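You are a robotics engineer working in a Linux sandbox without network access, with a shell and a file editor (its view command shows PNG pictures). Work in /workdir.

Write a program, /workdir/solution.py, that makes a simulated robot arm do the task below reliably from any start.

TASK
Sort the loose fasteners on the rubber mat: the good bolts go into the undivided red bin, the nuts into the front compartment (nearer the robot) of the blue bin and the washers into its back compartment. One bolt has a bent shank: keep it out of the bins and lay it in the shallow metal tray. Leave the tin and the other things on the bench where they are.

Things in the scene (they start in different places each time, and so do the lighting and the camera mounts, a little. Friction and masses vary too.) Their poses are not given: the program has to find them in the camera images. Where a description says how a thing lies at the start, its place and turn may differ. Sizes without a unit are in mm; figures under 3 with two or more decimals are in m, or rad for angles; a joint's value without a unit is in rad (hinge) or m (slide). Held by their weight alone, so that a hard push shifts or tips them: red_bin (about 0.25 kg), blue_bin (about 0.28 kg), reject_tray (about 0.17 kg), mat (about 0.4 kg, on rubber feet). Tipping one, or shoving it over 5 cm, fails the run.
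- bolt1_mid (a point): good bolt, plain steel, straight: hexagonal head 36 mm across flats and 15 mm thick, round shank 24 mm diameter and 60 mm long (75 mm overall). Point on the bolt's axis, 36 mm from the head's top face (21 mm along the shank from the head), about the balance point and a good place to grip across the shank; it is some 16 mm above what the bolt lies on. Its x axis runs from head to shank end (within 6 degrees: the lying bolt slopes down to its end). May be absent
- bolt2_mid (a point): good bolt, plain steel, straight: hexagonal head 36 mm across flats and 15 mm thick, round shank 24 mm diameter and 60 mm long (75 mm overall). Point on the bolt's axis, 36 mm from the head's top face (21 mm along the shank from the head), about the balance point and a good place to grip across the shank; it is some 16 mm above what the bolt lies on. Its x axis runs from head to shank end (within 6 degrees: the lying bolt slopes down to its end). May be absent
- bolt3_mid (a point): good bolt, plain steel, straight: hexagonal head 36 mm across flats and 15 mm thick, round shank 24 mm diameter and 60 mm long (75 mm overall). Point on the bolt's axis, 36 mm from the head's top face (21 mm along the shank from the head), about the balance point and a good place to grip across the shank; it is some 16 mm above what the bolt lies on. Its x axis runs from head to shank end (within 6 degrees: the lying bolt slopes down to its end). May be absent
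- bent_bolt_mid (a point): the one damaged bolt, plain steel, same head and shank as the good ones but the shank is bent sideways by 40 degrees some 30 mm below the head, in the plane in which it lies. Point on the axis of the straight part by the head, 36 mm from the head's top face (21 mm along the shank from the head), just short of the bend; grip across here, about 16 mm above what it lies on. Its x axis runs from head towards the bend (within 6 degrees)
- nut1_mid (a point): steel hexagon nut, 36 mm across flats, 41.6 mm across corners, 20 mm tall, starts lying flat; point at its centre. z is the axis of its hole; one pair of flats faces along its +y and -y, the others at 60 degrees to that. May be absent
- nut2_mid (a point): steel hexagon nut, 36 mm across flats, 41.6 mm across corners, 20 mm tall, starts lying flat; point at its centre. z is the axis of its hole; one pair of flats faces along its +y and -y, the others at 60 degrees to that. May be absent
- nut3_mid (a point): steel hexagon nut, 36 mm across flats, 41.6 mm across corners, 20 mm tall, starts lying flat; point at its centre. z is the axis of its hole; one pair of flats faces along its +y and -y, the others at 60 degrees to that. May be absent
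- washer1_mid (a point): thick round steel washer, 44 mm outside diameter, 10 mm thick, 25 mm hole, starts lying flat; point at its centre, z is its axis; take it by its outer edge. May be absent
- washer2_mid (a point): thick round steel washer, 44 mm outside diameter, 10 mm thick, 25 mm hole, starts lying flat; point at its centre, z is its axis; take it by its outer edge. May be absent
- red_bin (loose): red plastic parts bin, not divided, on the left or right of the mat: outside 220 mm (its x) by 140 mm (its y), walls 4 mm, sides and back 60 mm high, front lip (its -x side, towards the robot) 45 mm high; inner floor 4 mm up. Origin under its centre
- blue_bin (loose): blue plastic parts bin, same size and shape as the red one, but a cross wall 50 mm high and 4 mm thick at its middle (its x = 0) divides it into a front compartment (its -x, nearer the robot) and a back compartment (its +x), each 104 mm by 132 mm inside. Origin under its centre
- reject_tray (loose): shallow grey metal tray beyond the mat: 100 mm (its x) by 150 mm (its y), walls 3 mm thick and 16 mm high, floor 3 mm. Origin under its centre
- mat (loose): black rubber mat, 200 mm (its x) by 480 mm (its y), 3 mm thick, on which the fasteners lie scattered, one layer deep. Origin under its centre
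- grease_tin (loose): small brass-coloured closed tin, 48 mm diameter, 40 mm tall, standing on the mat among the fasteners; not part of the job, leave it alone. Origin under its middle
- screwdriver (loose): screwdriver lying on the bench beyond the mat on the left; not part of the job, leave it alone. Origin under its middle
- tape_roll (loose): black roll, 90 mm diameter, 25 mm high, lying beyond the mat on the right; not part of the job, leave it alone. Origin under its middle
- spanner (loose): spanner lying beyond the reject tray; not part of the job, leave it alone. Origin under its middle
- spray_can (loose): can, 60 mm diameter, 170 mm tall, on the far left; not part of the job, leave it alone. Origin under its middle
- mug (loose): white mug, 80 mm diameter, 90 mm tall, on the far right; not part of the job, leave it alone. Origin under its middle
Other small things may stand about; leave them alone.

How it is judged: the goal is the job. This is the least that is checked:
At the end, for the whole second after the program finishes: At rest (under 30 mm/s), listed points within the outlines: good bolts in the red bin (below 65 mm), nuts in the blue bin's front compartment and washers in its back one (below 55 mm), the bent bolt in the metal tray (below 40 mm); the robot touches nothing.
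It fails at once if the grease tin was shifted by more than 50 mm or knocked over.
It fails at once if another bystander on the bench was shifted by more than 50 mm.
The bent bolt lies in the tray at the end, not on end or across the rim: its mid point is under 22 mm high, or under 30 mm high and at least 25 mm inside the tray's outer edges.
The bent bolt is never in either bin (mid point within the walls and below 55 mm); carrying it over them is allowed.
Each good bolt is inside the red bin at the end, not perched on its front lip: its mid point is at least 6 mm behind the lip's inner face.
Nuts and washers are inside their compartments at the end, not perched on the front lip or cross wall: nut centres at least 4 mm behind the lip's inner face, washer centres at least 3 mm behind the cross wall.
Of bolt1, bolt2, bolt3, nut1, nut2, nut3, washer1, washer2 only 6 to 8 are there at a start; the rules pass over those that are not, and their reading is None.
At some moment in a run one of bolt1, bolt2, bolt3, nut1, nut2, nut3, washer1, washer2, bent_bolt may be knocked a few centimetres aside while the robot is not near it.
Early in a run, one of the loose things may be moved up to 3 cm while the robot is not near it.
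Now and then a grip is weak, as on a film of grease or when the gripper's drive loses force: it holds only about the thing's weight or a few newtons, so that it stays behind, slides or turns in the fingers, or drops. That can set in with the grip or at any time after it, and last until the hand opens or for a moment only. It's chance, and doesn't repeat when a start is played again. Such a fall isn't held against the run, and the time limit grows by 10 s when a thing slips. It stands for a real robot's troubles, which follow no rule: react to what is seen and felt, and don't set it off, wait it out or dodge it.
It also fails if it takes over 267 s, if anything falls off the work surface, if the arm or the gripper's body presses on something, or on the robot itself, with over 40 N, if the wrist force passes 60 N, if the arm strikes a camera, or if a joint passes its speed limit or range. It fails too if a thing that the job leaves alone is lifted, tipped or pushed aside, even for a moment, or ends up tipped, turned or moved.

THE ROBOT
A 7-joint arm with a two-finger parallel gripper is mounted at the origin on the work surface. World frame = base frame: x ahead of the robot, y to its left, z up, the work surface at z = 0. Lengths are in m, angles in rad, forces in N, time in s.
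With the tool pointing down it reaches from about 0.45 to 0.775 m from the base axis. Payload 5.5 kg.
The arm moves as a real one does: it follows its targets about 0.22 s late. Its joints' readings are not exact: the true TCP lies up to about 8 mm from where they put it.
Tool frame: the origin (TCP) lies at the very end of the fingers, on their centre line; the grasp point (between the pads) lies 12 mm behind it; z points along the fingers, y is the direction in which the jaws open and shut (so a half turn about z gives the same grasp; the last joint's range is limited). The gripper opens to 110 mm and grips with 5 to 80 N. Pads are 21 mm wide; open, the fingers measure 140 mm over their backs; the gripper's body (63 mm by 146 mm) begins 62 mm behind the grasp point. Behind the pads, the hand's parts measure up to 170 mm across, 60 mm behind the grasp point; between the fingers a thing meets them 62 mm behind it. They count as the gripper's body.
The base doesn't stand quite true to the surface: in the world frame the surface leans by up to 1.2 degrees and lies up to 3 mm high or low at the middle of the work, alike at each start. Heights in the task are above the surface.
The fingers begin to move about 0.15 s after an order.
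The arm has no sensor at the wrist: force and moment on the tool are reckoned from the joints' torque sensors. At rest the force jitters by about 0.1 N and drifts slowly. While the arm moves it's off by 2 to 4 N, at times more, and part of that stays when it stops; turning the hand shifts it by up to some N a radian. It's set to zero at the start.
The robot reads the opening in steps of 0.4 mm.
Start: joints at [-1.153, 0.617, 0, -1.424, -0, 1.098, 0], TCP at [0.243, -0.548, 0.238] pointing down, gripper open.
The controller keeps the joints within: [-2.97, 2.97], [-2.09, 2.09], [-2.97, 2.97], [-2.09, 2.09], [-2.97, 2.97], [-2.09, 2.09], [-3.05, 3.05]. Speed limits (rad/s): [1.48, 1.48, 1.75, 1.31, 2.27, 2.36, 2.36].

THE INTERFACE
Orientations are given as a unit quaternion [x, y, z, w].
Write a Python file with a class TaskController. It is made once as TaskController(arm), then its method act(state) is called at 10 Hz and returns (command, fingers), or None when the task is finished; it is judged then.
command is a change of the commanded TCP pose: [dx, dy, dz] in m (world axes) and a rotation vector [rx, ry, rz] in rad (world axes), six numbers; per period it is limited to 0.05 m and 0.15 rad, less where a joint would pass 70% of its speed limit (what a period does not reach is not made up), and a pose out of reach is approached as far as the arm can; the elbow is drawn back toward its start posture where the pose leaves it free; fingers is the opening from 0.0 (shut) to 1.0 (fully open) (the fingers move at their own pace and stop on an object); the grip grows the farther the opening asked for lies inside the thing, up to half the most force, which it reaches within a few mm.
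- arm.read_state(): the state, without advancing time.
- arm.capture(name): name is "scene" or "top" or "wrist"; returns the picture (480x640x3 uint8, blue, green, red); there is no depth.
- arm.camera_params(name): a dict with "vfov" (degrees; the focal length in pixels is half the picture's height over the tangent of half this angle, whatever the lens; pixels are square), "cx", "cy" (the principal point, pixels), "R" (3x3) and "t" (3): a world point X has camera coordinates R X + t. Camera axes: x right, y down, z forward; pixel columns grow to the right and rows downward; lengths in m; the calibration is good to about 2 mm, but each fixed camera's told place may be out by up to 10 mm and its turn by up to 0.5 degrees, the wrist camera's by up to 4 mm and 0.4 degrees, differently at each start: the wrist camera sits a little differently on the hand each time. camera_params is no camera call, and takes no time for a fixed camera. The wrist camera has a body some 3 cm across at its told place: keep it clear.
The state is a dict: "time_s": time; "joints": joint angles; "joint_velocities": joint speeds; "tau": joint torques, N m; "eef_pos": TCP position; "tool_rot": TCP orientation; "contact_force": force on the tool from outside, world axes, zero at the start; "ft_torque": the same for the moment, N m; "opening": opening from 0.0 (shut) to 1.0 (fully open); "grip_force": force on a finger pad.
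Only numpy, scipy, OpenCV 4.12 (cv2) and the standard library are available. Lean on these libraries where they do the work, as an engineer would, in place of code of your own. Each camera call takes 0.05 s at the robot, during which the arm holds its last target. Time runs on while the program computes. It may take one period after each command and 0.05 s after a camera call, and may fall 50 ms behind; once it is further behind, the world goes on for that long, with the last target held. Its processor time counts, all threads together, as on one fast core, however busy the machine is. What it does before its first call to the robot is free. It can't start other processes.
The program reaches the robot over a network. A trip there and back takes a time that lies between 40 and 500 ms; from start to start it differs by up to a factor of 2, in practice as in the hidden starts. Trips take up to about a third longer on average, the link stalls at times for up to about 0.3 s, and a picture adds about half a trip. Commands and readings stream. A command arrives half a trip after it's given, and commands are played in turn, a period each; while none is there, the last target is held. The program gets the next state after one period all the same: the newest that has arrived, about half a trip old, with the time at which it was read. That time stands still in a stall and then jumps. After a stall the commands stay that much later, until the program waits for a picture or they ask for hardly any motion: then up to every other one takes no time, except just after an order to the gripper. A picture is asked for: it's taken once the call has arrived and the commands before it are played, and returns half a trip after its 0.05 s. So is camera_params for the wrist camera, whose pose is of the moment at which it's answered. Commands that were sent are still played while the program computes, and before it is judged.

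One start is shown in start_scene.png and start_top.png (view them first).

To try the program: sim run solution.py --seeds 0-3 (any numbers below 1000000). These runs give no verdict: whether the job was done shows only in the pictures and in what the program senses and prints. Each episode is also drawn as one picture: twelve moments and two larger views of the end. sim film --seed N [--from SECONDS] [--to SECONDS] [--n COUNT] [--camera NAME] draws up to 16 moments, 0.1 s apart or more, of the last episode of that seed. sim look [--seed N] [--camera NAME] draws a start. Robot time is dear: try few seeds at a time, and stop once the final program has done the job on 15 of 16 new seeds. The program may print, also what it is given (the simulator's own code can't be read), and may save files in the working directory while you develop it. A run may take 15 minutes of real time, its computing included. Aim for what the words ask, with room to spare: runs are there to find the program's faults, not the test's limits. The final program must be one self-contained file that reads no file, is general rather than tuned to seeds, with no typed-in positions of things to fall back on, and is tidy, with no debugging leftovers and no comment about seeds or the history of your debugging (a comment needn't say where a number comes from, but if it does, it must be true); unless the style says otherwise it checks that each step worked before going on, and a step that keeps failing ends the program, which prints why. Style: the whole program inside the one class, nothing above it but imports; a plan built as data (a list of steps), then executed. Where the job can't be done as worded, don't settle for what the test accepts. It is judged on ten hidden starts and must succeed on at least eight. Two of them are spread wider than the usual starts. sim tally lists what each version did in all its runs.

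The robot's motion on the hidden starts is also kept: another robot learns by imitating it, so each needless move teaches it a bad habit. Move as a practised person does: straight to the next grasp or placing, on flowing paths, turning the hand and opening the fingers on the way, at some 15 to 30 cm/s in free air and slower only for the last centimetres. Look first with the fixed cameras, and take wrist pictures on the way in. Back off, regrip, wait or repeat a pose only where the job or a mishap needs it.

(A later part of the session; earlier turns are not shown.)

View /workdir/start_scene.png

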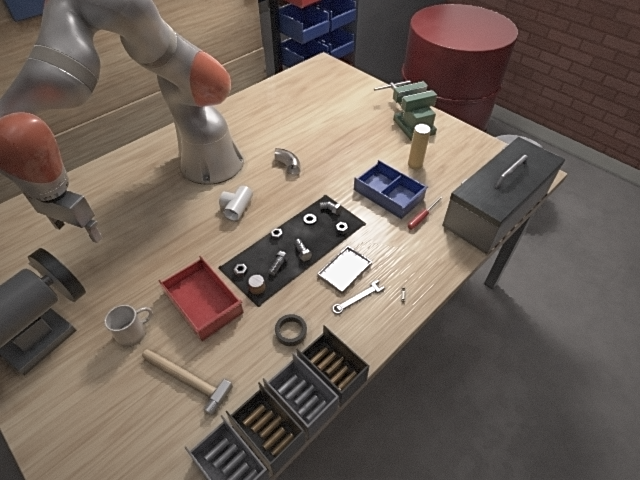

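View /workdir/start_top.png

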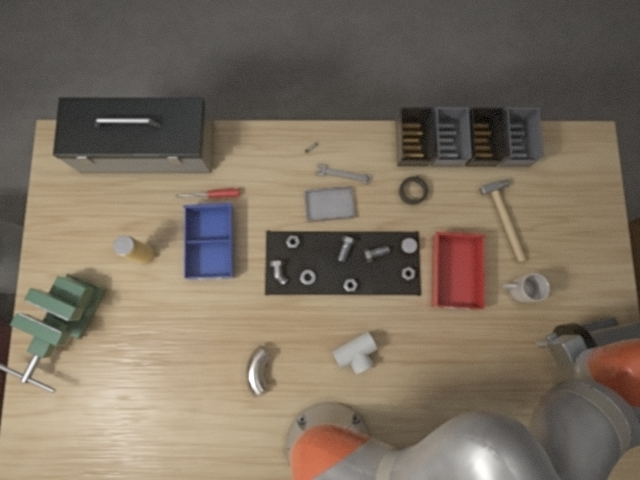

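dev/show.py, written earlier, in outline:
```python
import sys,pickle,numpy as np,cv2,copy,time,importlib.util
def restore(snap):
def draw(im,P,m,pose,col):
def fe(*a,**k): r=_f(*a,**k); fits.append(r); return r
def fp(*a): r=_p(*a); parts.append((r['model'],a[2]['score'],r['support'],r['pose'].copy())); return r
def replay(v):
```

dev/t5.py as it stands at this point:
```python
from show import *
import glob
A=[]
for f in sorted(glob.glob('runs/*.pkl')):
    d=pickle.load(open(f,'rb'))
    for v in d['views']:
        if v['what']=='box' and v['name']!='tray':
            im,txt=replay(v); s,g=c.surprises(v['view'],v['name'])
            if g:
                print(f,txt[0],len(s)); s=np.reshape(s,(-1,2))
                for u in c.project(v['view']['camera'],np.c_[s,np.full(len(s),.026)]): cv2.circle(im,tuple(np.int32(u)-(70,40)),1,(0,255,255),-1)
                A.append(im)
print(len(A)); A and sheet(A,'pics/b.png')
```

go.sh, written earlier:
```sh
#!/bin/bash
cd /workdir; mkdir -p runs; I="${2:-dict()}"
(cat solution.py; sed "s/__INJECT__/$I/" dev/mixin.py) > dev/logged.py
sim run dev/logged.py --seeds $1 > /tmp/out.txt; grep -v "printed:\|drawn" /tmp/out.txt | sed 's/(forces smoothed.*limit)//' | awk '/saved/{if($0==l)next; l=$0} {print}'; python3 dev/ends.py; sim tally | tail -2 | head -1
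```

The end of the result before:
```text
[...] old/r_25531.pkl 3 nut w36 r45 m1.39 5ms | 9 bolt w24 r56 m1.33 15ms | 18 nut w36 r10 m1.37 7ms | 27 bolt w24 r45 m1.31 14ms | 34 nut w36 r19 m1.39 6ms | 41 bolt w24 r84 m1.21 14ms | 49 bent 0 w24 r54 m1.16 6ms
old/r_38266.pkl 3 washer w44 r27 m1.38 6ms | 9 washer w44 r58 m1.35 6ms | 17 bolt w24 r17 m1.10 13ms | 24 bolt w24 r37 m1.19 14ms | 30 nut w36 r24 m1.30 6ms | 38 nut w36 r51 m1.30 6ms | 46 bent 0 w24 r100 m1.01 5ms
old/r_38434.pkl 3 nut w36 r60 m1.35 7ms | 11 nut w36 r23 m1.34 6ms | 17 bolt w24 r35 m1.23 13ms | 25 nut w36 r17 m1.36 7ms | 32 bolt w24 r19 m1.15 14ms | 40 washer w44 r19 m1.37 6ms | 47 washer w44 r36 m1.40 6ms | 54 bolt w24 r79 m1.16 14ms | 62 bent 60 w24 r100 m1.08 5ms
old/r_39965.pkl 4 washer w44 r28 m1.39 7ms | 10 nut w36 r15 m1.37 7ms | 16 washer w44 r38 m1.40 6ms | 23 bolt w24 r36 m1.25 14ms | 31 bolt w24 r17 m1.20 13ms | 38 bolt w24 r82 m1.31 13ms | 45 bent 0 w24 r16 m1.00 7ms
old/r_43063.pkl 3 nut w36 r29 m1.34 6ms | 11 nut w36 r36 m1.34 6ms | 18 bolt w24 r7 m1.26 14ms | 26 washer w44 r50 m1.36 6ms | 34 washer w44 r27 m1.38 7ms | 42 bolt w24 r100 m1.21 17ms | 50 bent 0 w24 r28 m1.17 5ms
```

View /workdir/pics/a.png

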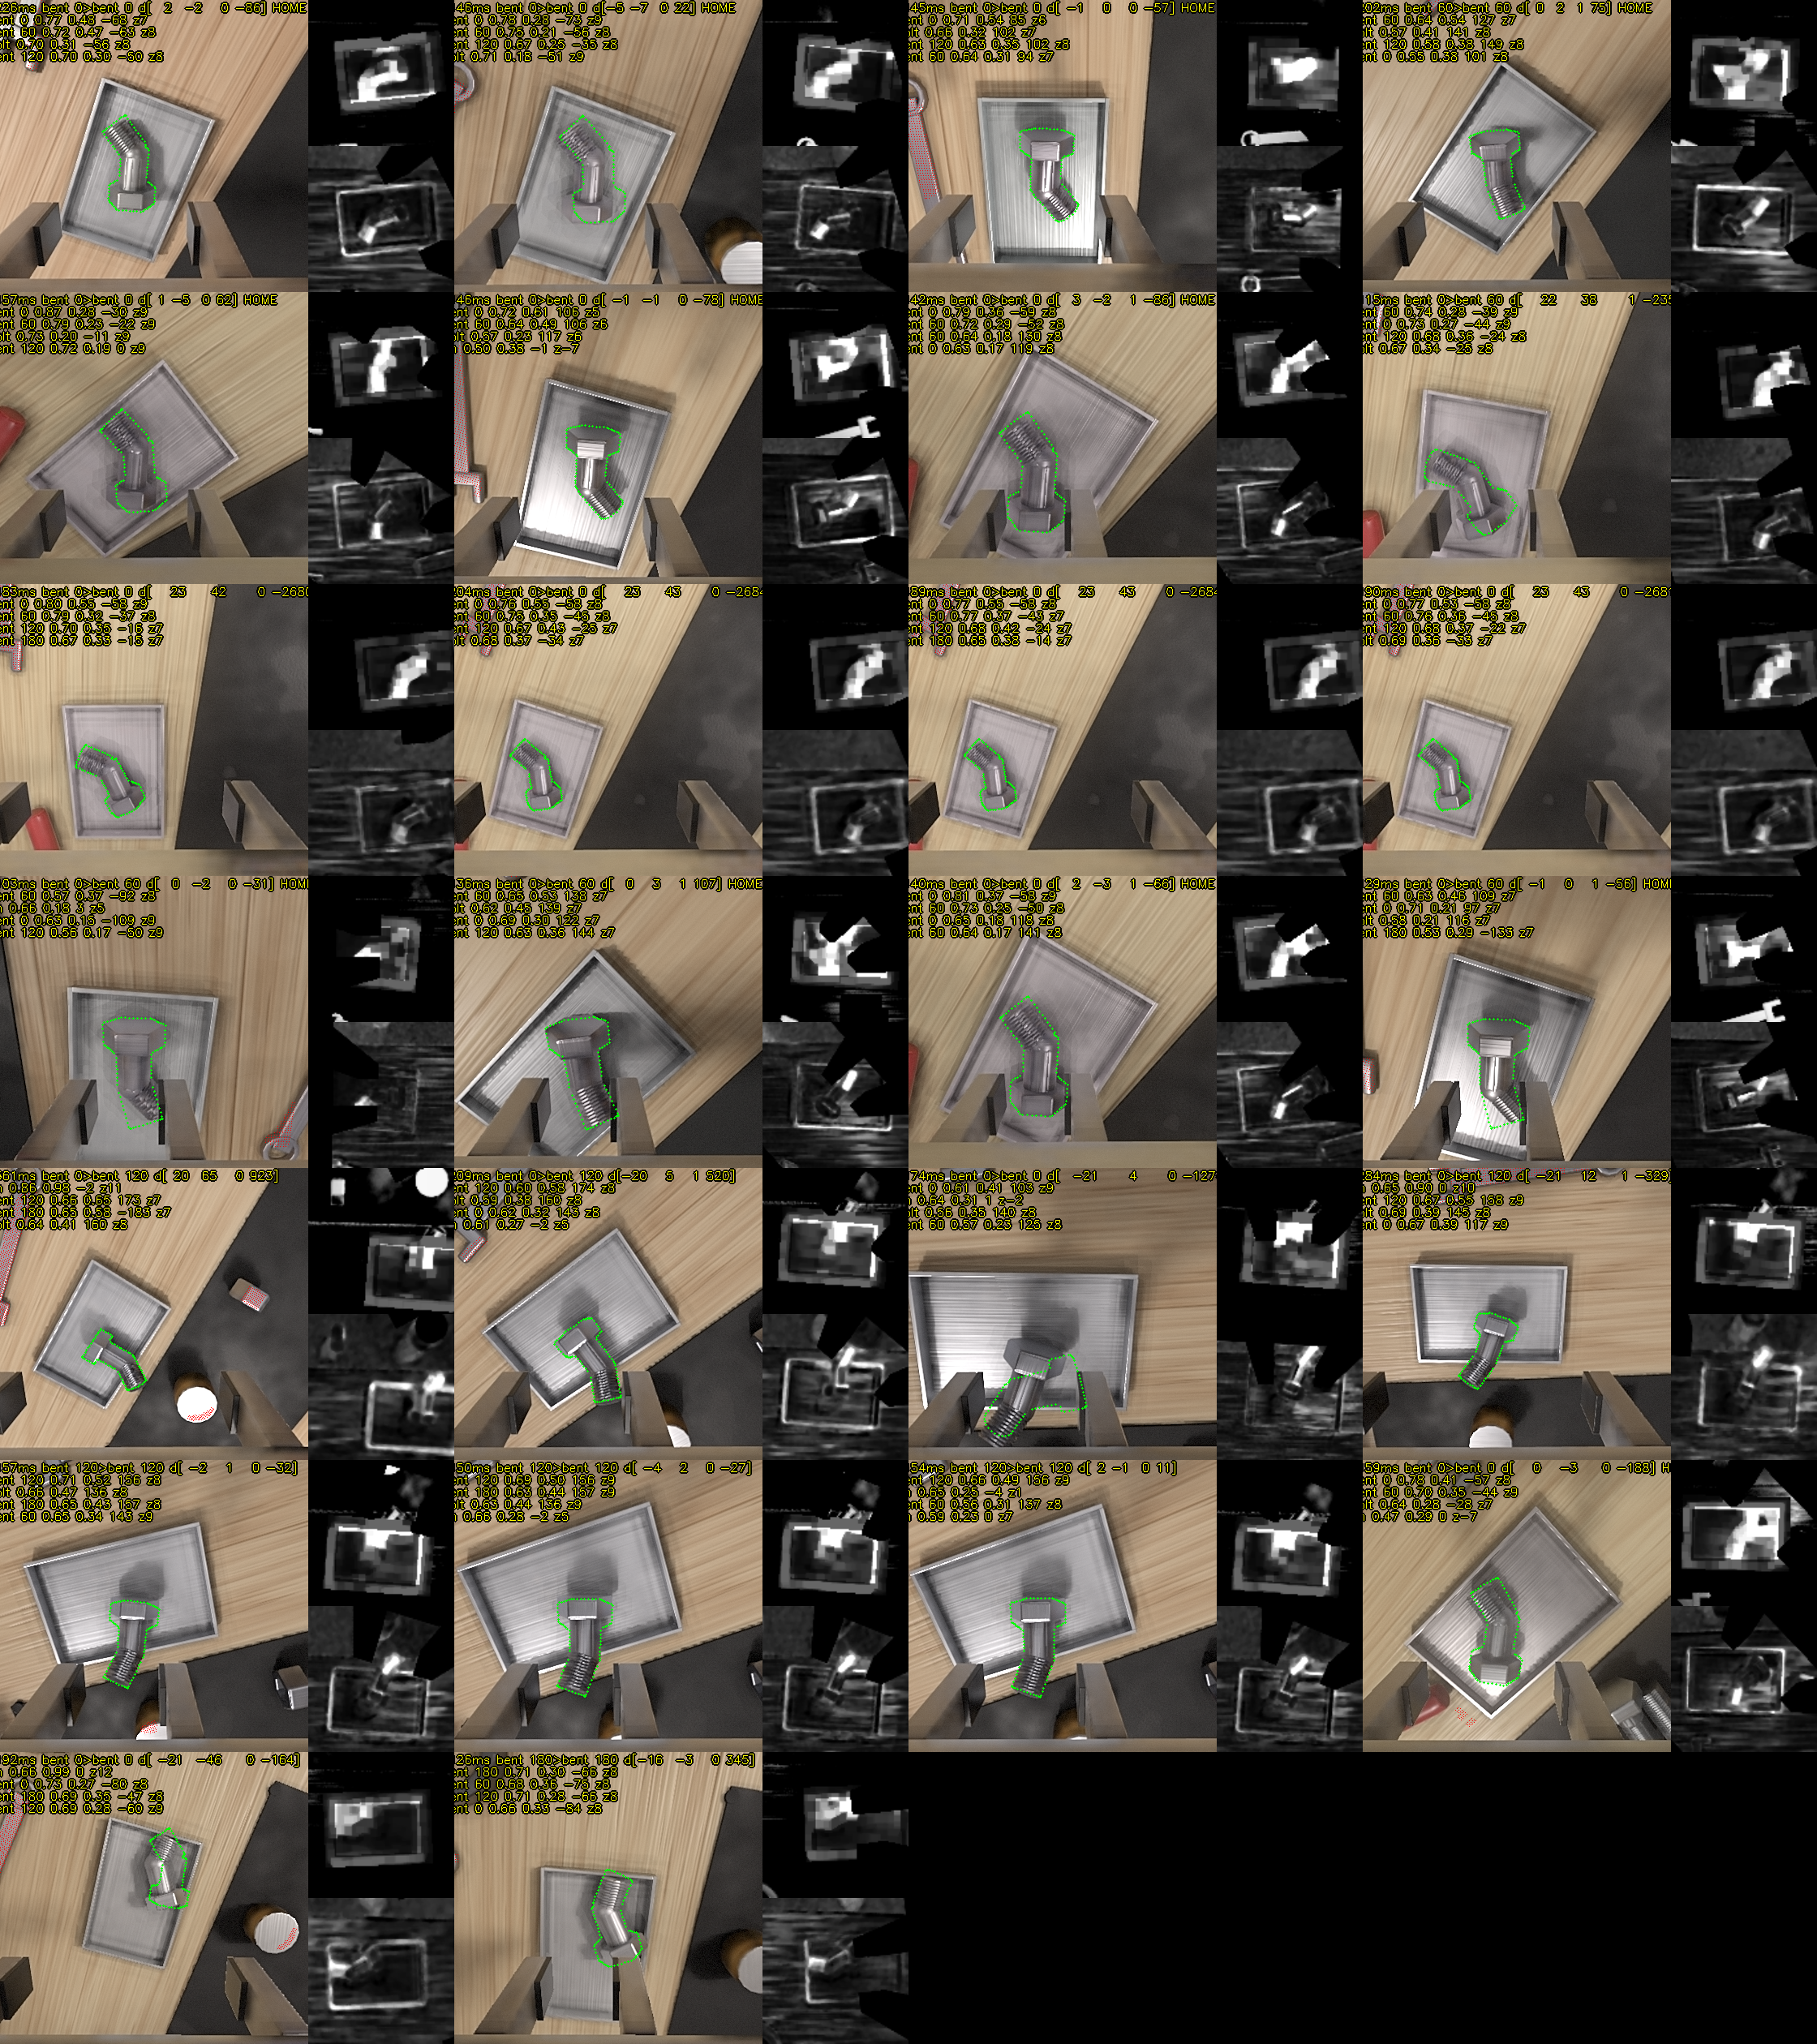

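```bash
cd /workdir && export OPENBLAS_NUM_THREADS=1; mkdir -p inj; mv runs/*.pkl inj/; dev/go.sh 12-15
```

View /workdir/pics/ends.png

```text
seed 12: ran (60.03 s, 0.86 s of it while the program computed)
  peaks : {'wrist_N': 7.59, 'joint_speed': 0.59}
    saved /workdir/runs/r_38627.pkl
    29.6 s, pick bolt: the wrist camera does not show it.
    Done: 8 parts sorted.
seed 13: stopped at 15.87 s: the force at the wrist passed 60 N (15.87 s, 0.49 s of it while the program computed)
  peaks : {'wrist_N': 67.58, 'joint_speed': 0.38}
    saved /workdir/runs/r_54362.pkl
seed 14: ran (54.14 s, 0.6 s of it while the program computed)
  peaks : {'wrist_N': 8.82, 'joint_speed': 0.59}
    saved /workdir/runs/r_42196.pkl
    Done: 7 parts sorted.
seed 15: ran (59.67 s, 0.57 s of it while the program computed)
  peaks : {'wrist_N': 10.67, 'joint_speed': 0.56}
    saved /workdir/runs/r_47076.pkl
    Done: 7 parts sorted.
4 run
version 10, dev/logged.py: 4 runs, on seeds 12-15; peak wrist force 68 N, highest fall 14 mm, largest shift of a thing to be left alone 27 mm
```

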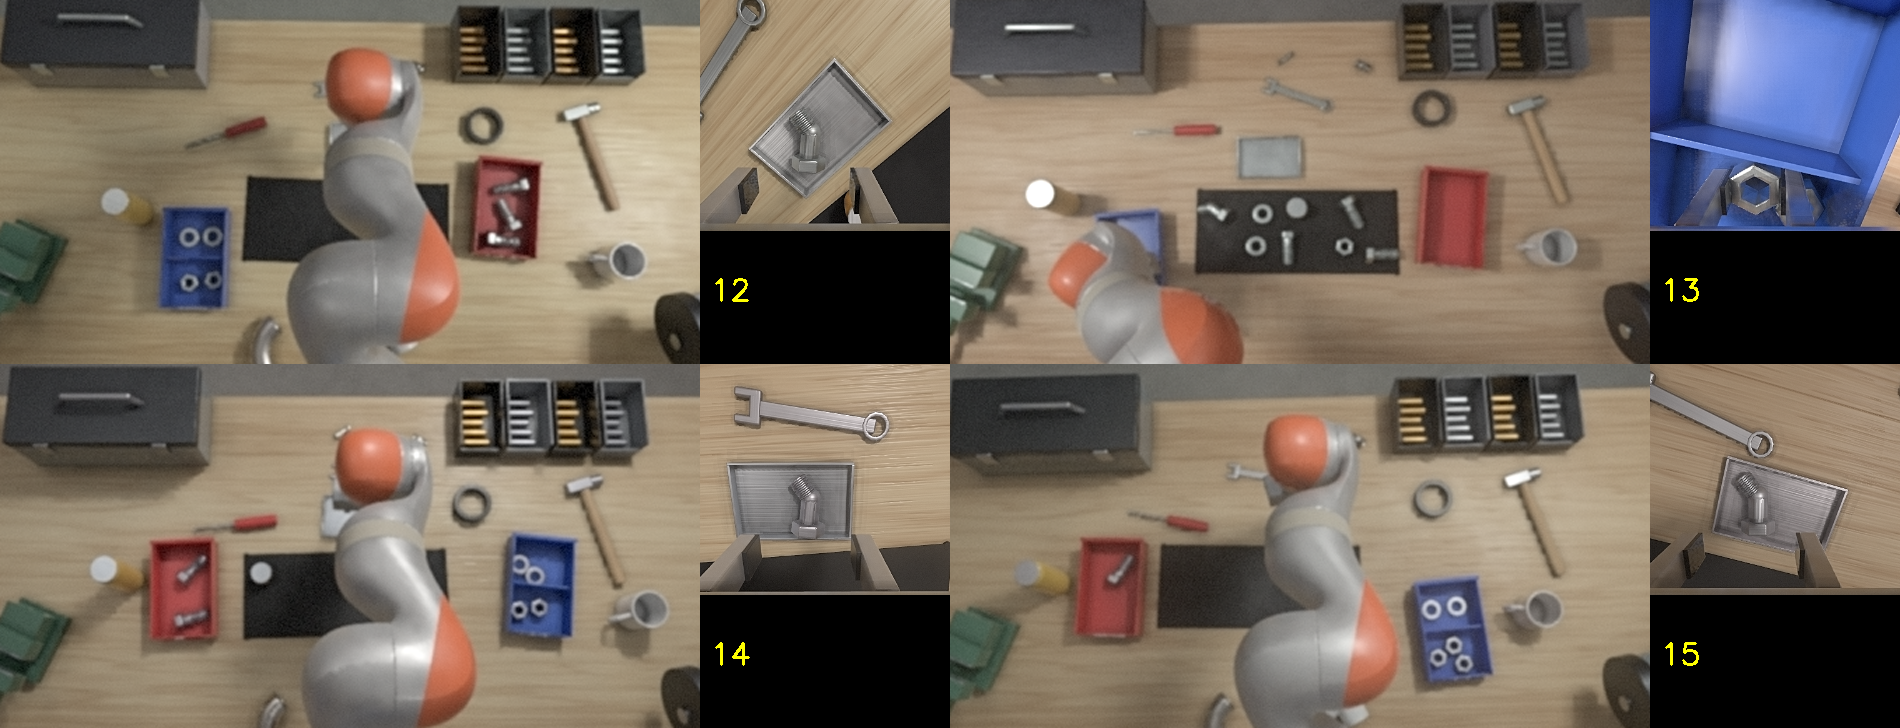

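```bash
cd /workdir && export OPENBLAS_NUM_THREADS=1; cat dev/log.py; python3 dev/log.py runs/r_54362.pkl 6.5 9.5;python3 dev/log.py runs/r_54362.pkl 13.5 16; python3 dev/show.py runs/r_54362.pkl; sim film --seed 13 --from 7 --to 15.8 --n 12 --camera wrist
```

View /workdir/pics/a.png

```text
import sys,pickle,numpy as np
np.set_printoptions(precision=1,suppress=True,linewidth=170)
d=pickle.load(open(sys.argv[1],'rb')); t0,t1=map(float,sys.argv[2:4]); prev=None
for st,tg,r,cpu,h in d['log']:
    if prev is not None and t0<=st['time_s']<=t1: print('%.2f'%st['time_s'],tg[:3]*1e3,'%4.0f'%np.degrees(tg[3]),st['eef_pos']*1e3,'v%3.0f'%(np.linalg.norm(st['eef_pos']-prev['eef_pos'])/max(st['time_s']-prev['time_s'],1e-3)*1e3),st['contact_force'],'o%.1f>%.0f g%.0f'%(st['opening']*110,r[1]*110 if r else -1,st['grip_force']),'%.0fms'%(cpu*1e3) if cpu>.01 else '')
    prev=st
6.52 [399.5 293.6 127.7]  -71 [430.1 197.6 132.9] v274 [ 2.9  1.3 -1.2] o35.5>0 g40 
6.62 [392.5 316.5 124.9]  -71 [422.1 223.8 132. ] v275 [ 1.2  1.  -2. ] o35.5>0 g40 
6.72 [386.5 336.2 121.3]  -71 [414.1 250.  130.7] v274 [ 2.1  0.2 -1.4] o35.5>0 g40 
6.78 [381.3 353.1 116.8]  -71 [408.8 267.2 129.6] v271 [ 1.4 -0.5 -1.1] o35.5>0 g40 
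6.78 [377.  367.1 110.7]  -71 [408.8 267.2 129.6] v  0 [ 1.4 -0.5 -1.1] o35.5>0 g40 
7.02 [373.8 377.6 102. ]  -71 [392.4 319.3 123.9] v235 [ 2.4  2.9 -0.3] o35.5>0 g40 
7.12 [372.1 383.3  89.8]  -71 [388.3 331.7 121.7] v132 [ 3.5 -0.6 -0.7] o35.5>0 g40 
7.22 [362.1 377.9  86.4]  -71 [384.2 344.9 118.4] v142 [ 1.7  0.3 -0.9] o35.5>0 g40 25ms
7.55 [353.2 373.1  79.9]  -71 [373.4 378.9  95.5] v127 [ 2.6  1.4 -0.9] o35.5>0 g40 
7.65 [351.9 372.5  71.2]  -71 [371.2 380.8  91.5] v 50 [3.7 2.  0.1] o35.5>0 g40 
7.75 [351.9 372.5  60.7]  -71 [365.8 379.2  87.9] v 67 [4.  1.3 0.9] o35.5>35 g40 
7.85 [351.9 372.5  52.9]  -71 [359.2 376.2  82.8] v 89 [0.7 1.5 0.1] o35.5>35 g40 
7.95 [351.9 372.5  47.2]  -71 [355.  374.1  75.7] v 85 [1.  2.3 1. ] o35.5>35 g40 
8.05 [351.9 372.5  42.6]  -71 [353.2 373.2  67.1] v 88 [1.9 0.7 0. ] o35.8>36 g29 
8.15 [351.9 372.5  38.5]  -71 [352.4 372.7  58.9] v 83 [1.7 1.2 0.5] o35.8>36 g19 
8.25 [351.9 372.5  38.5]  -71 [352.1 372.6  52.1] v 69 [1.9 1.5 0.3] o35.8>36 g19 
8.35 [351.9 372.5  38.5]  -71 [352.  372.5  46.5] v 56 [ 2.8  2.1 -0.2] o35.8>36 g8 
8.45 [351.9 372.5  38.5]  -71 [351.9 372.4  42.2] v 43 [ 3.9  1.7 -0.5] o35.8>43 g8 
8.55 [351.9 372.5  45.5]  -71 [351.9 372.4  40. ] v 22 [3.4 1.3 0. ] o35.8>43 g8 116ms
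8.82 [351.9 372.5  60.3]  -71 [351.9 372.5  38.6] v  5 [2.8 0.5 1.8] o42.5>43 g0 
8.93 [352.  372.3  80.9]  -71 [351.9 372.4  39.5] v  9 [3.1 0.7 0. ] o42.9>56 g0 
9.03 [356.5 367.  103.5]  -71 [351.8 372.4  44.4] v 49 [ 3.8  2.3 -1.7] o42.9>56 g0 
9.12 [367.9 353.7 121.1]  -72 [351.9 372.4  54.1] v106 [ 1.6  1.5 -0.8] o42.9>56 g0 
9.22 [384.5 334.2 131.7]  -74 [352.6 372.   71. ] v156 [ 0.9  2.1 -2.8] o53.8>56 g0 
9.32 [402.2 313.6 135.4]  -75 [355.9 368.5  89.7] v193 [ 0.5  2.3 -2. ] o55.9>56 g0 
9.43 [418.1 294.9 134.2]  -77 [363.9 359.5 107.6] v215 [-0.2  3.6  0.8] o55.9>56 g0 
picture: /workdir/pics/part_4_13.png
```

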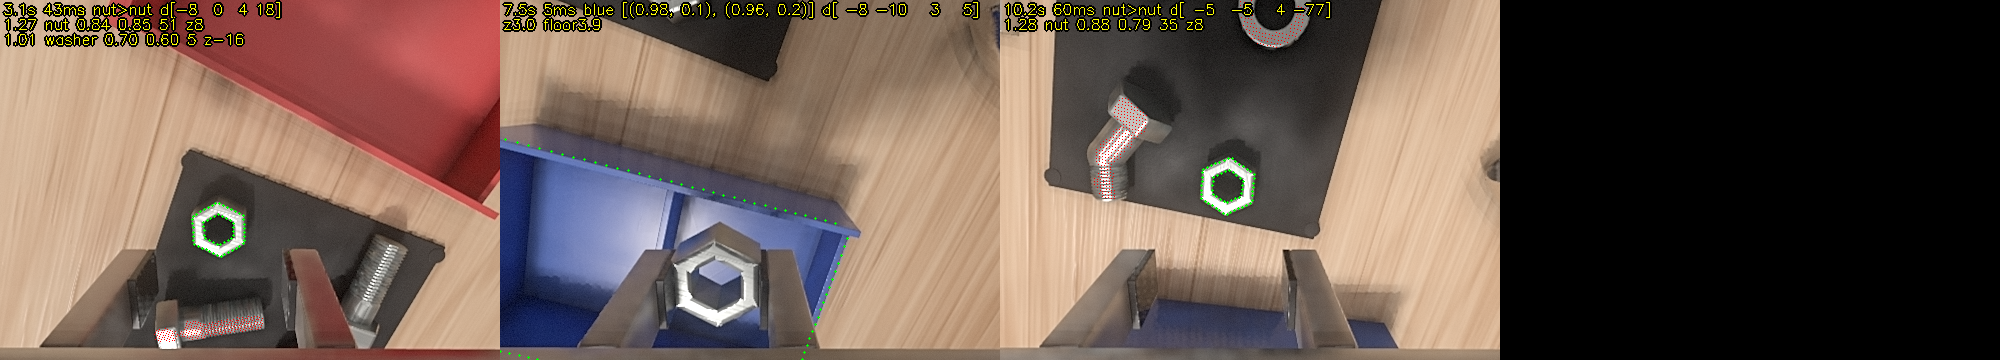

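View /workdir/pics/part_4_13.png

```bash
cd /workdir && export OPENBLAS_NUM_THREADS=1; cat > dev/t5.py <<'E'
from show import *
import glob
A=[]
for f in sorted(sum((glob.glob(a) for a in sys.argv[1:]),[])):
    try: d=pickle.load(open(f,'rb'))
    except Exception: continue
    for v in d['views']:
        if v['what']=='box' and v['name']!='tray' and v['snap']['held']:
            im,t=replay(v); cl,sh=c.surprises(v['view'],v['name'])
            if sh:
                im=v['view']['picture'].copy(); P=v['view']['camera']
                for p in c.parts:
                    if p['sorted']: draw(im,P,p['model'],p['pose'],(0,255,0))
                if len(cl):
                    for u in c.project(P,np.c_[cl,np.full(len(cl),.026)]): cv2.circle(im,tuple(np.int32(u)),1,(0,0,255),-1)
                cv2.putText(im,'%s %.0f n%d'%(f,c.state['time_s'],len(cl)),(3,20),0,.6,(0,255,255),2); A.append(cv2.resize(im,(480,360)))
            print('X' if sh else '.',end='')
    print(' ',f)
if A: sheet(A)
E
python3 dev/t5.py 'runs/*.pkl' 'old/*.pkl'
```

View /workdir/pics/a.png

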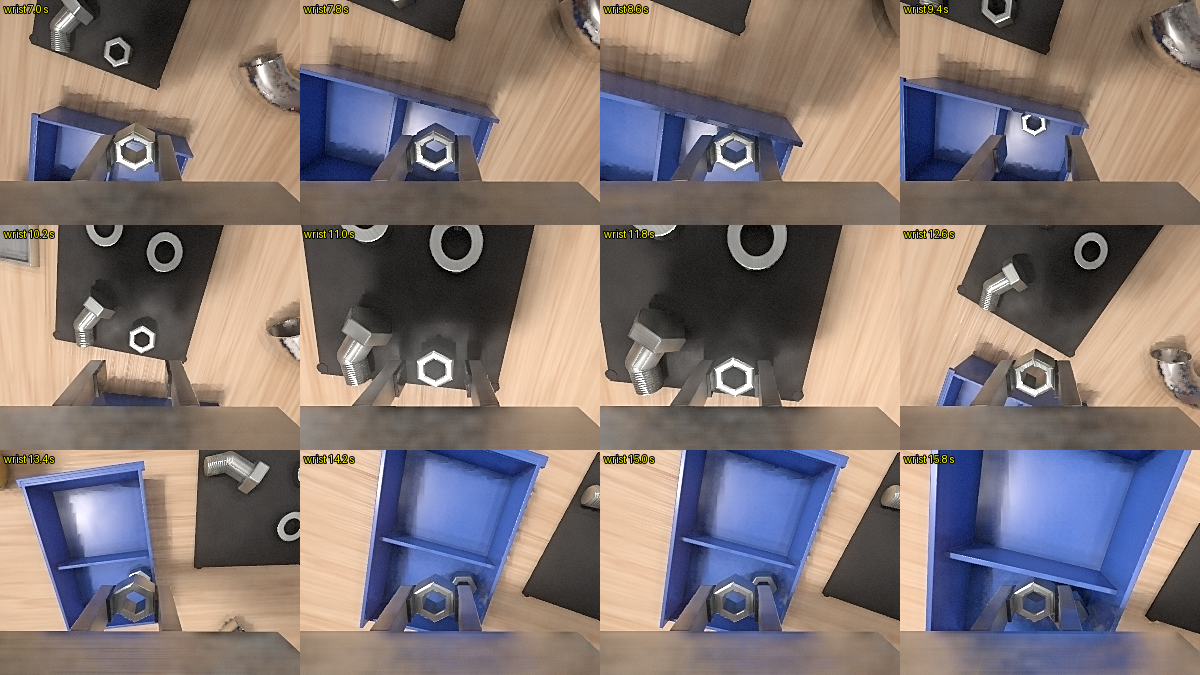

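```text
....XX  old/r_10274.pkl
......  old/r_25531.pkl
......  old/r_38266.pkl
........  old/r_38434.pkl
......  old/r_39965.pkl
......  old/r_43063.pkl
.......  runs/r_38627.pkl
.....X  runs/r_42196.pkl
......  runs/r_47076.pkl
X  runs/r_54362.pkl
```

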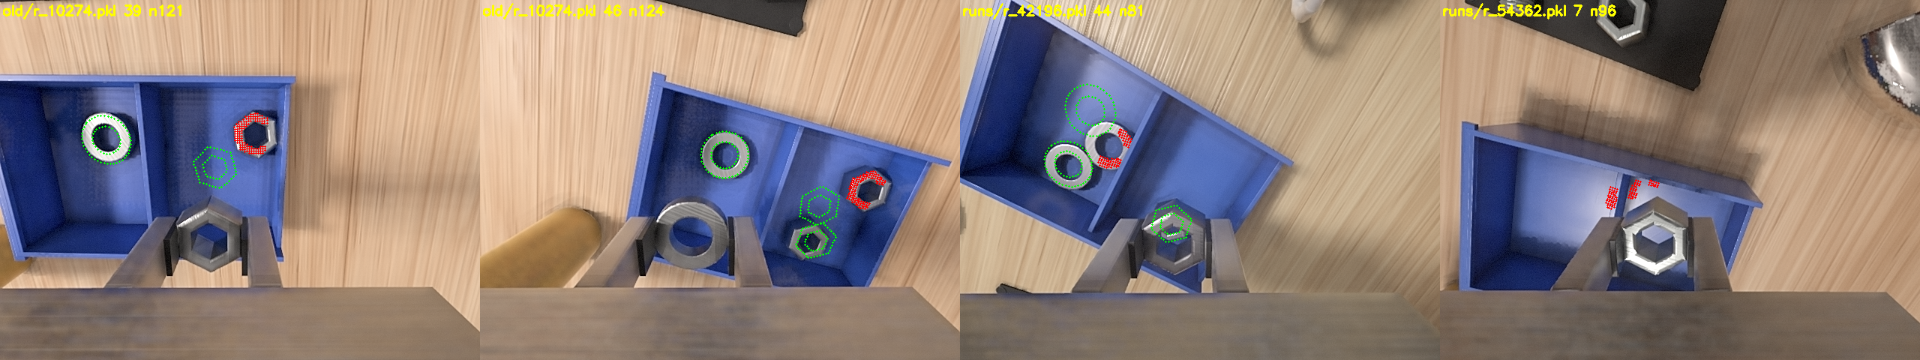

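```bash
cd /workdir && export OPENBLAS_NUM_THREADS=1; sim film --seed 13 --from 8.5 --to 10 --n 8 --camera wrist; cp pics/part_*_13.png /tmp/ 2>/dev/null; ls -t pics | head -5; sim film --seed 13 --from 0 --to 15 --n 4 --camera top; sim film --seed 12 --from 0 --to 60 --n 12 --camera top;  sim film --seed 14 --from 0 --to 54 --n 4 --camera top;  sim film --seed 15 --from 0 --to 59 --n 4 --camera top
```

```text
picture: /workdir/pics/part_5_13.png
part_5_13.png
a.png
part_4_13.png
ends.png
film_39_15.png
picture: /workdir/pics/part_6_13.png
picture: /workdir/pics/part_7_12.png
picture: /workdir/pics/part_8_14.png
picture: /workdir/pics/part_9_15.png
```

View /workdir/pics/part_6_13.png

View /workdir/pics/part_7_12.png

View /workdir/pics/part_5_13.png

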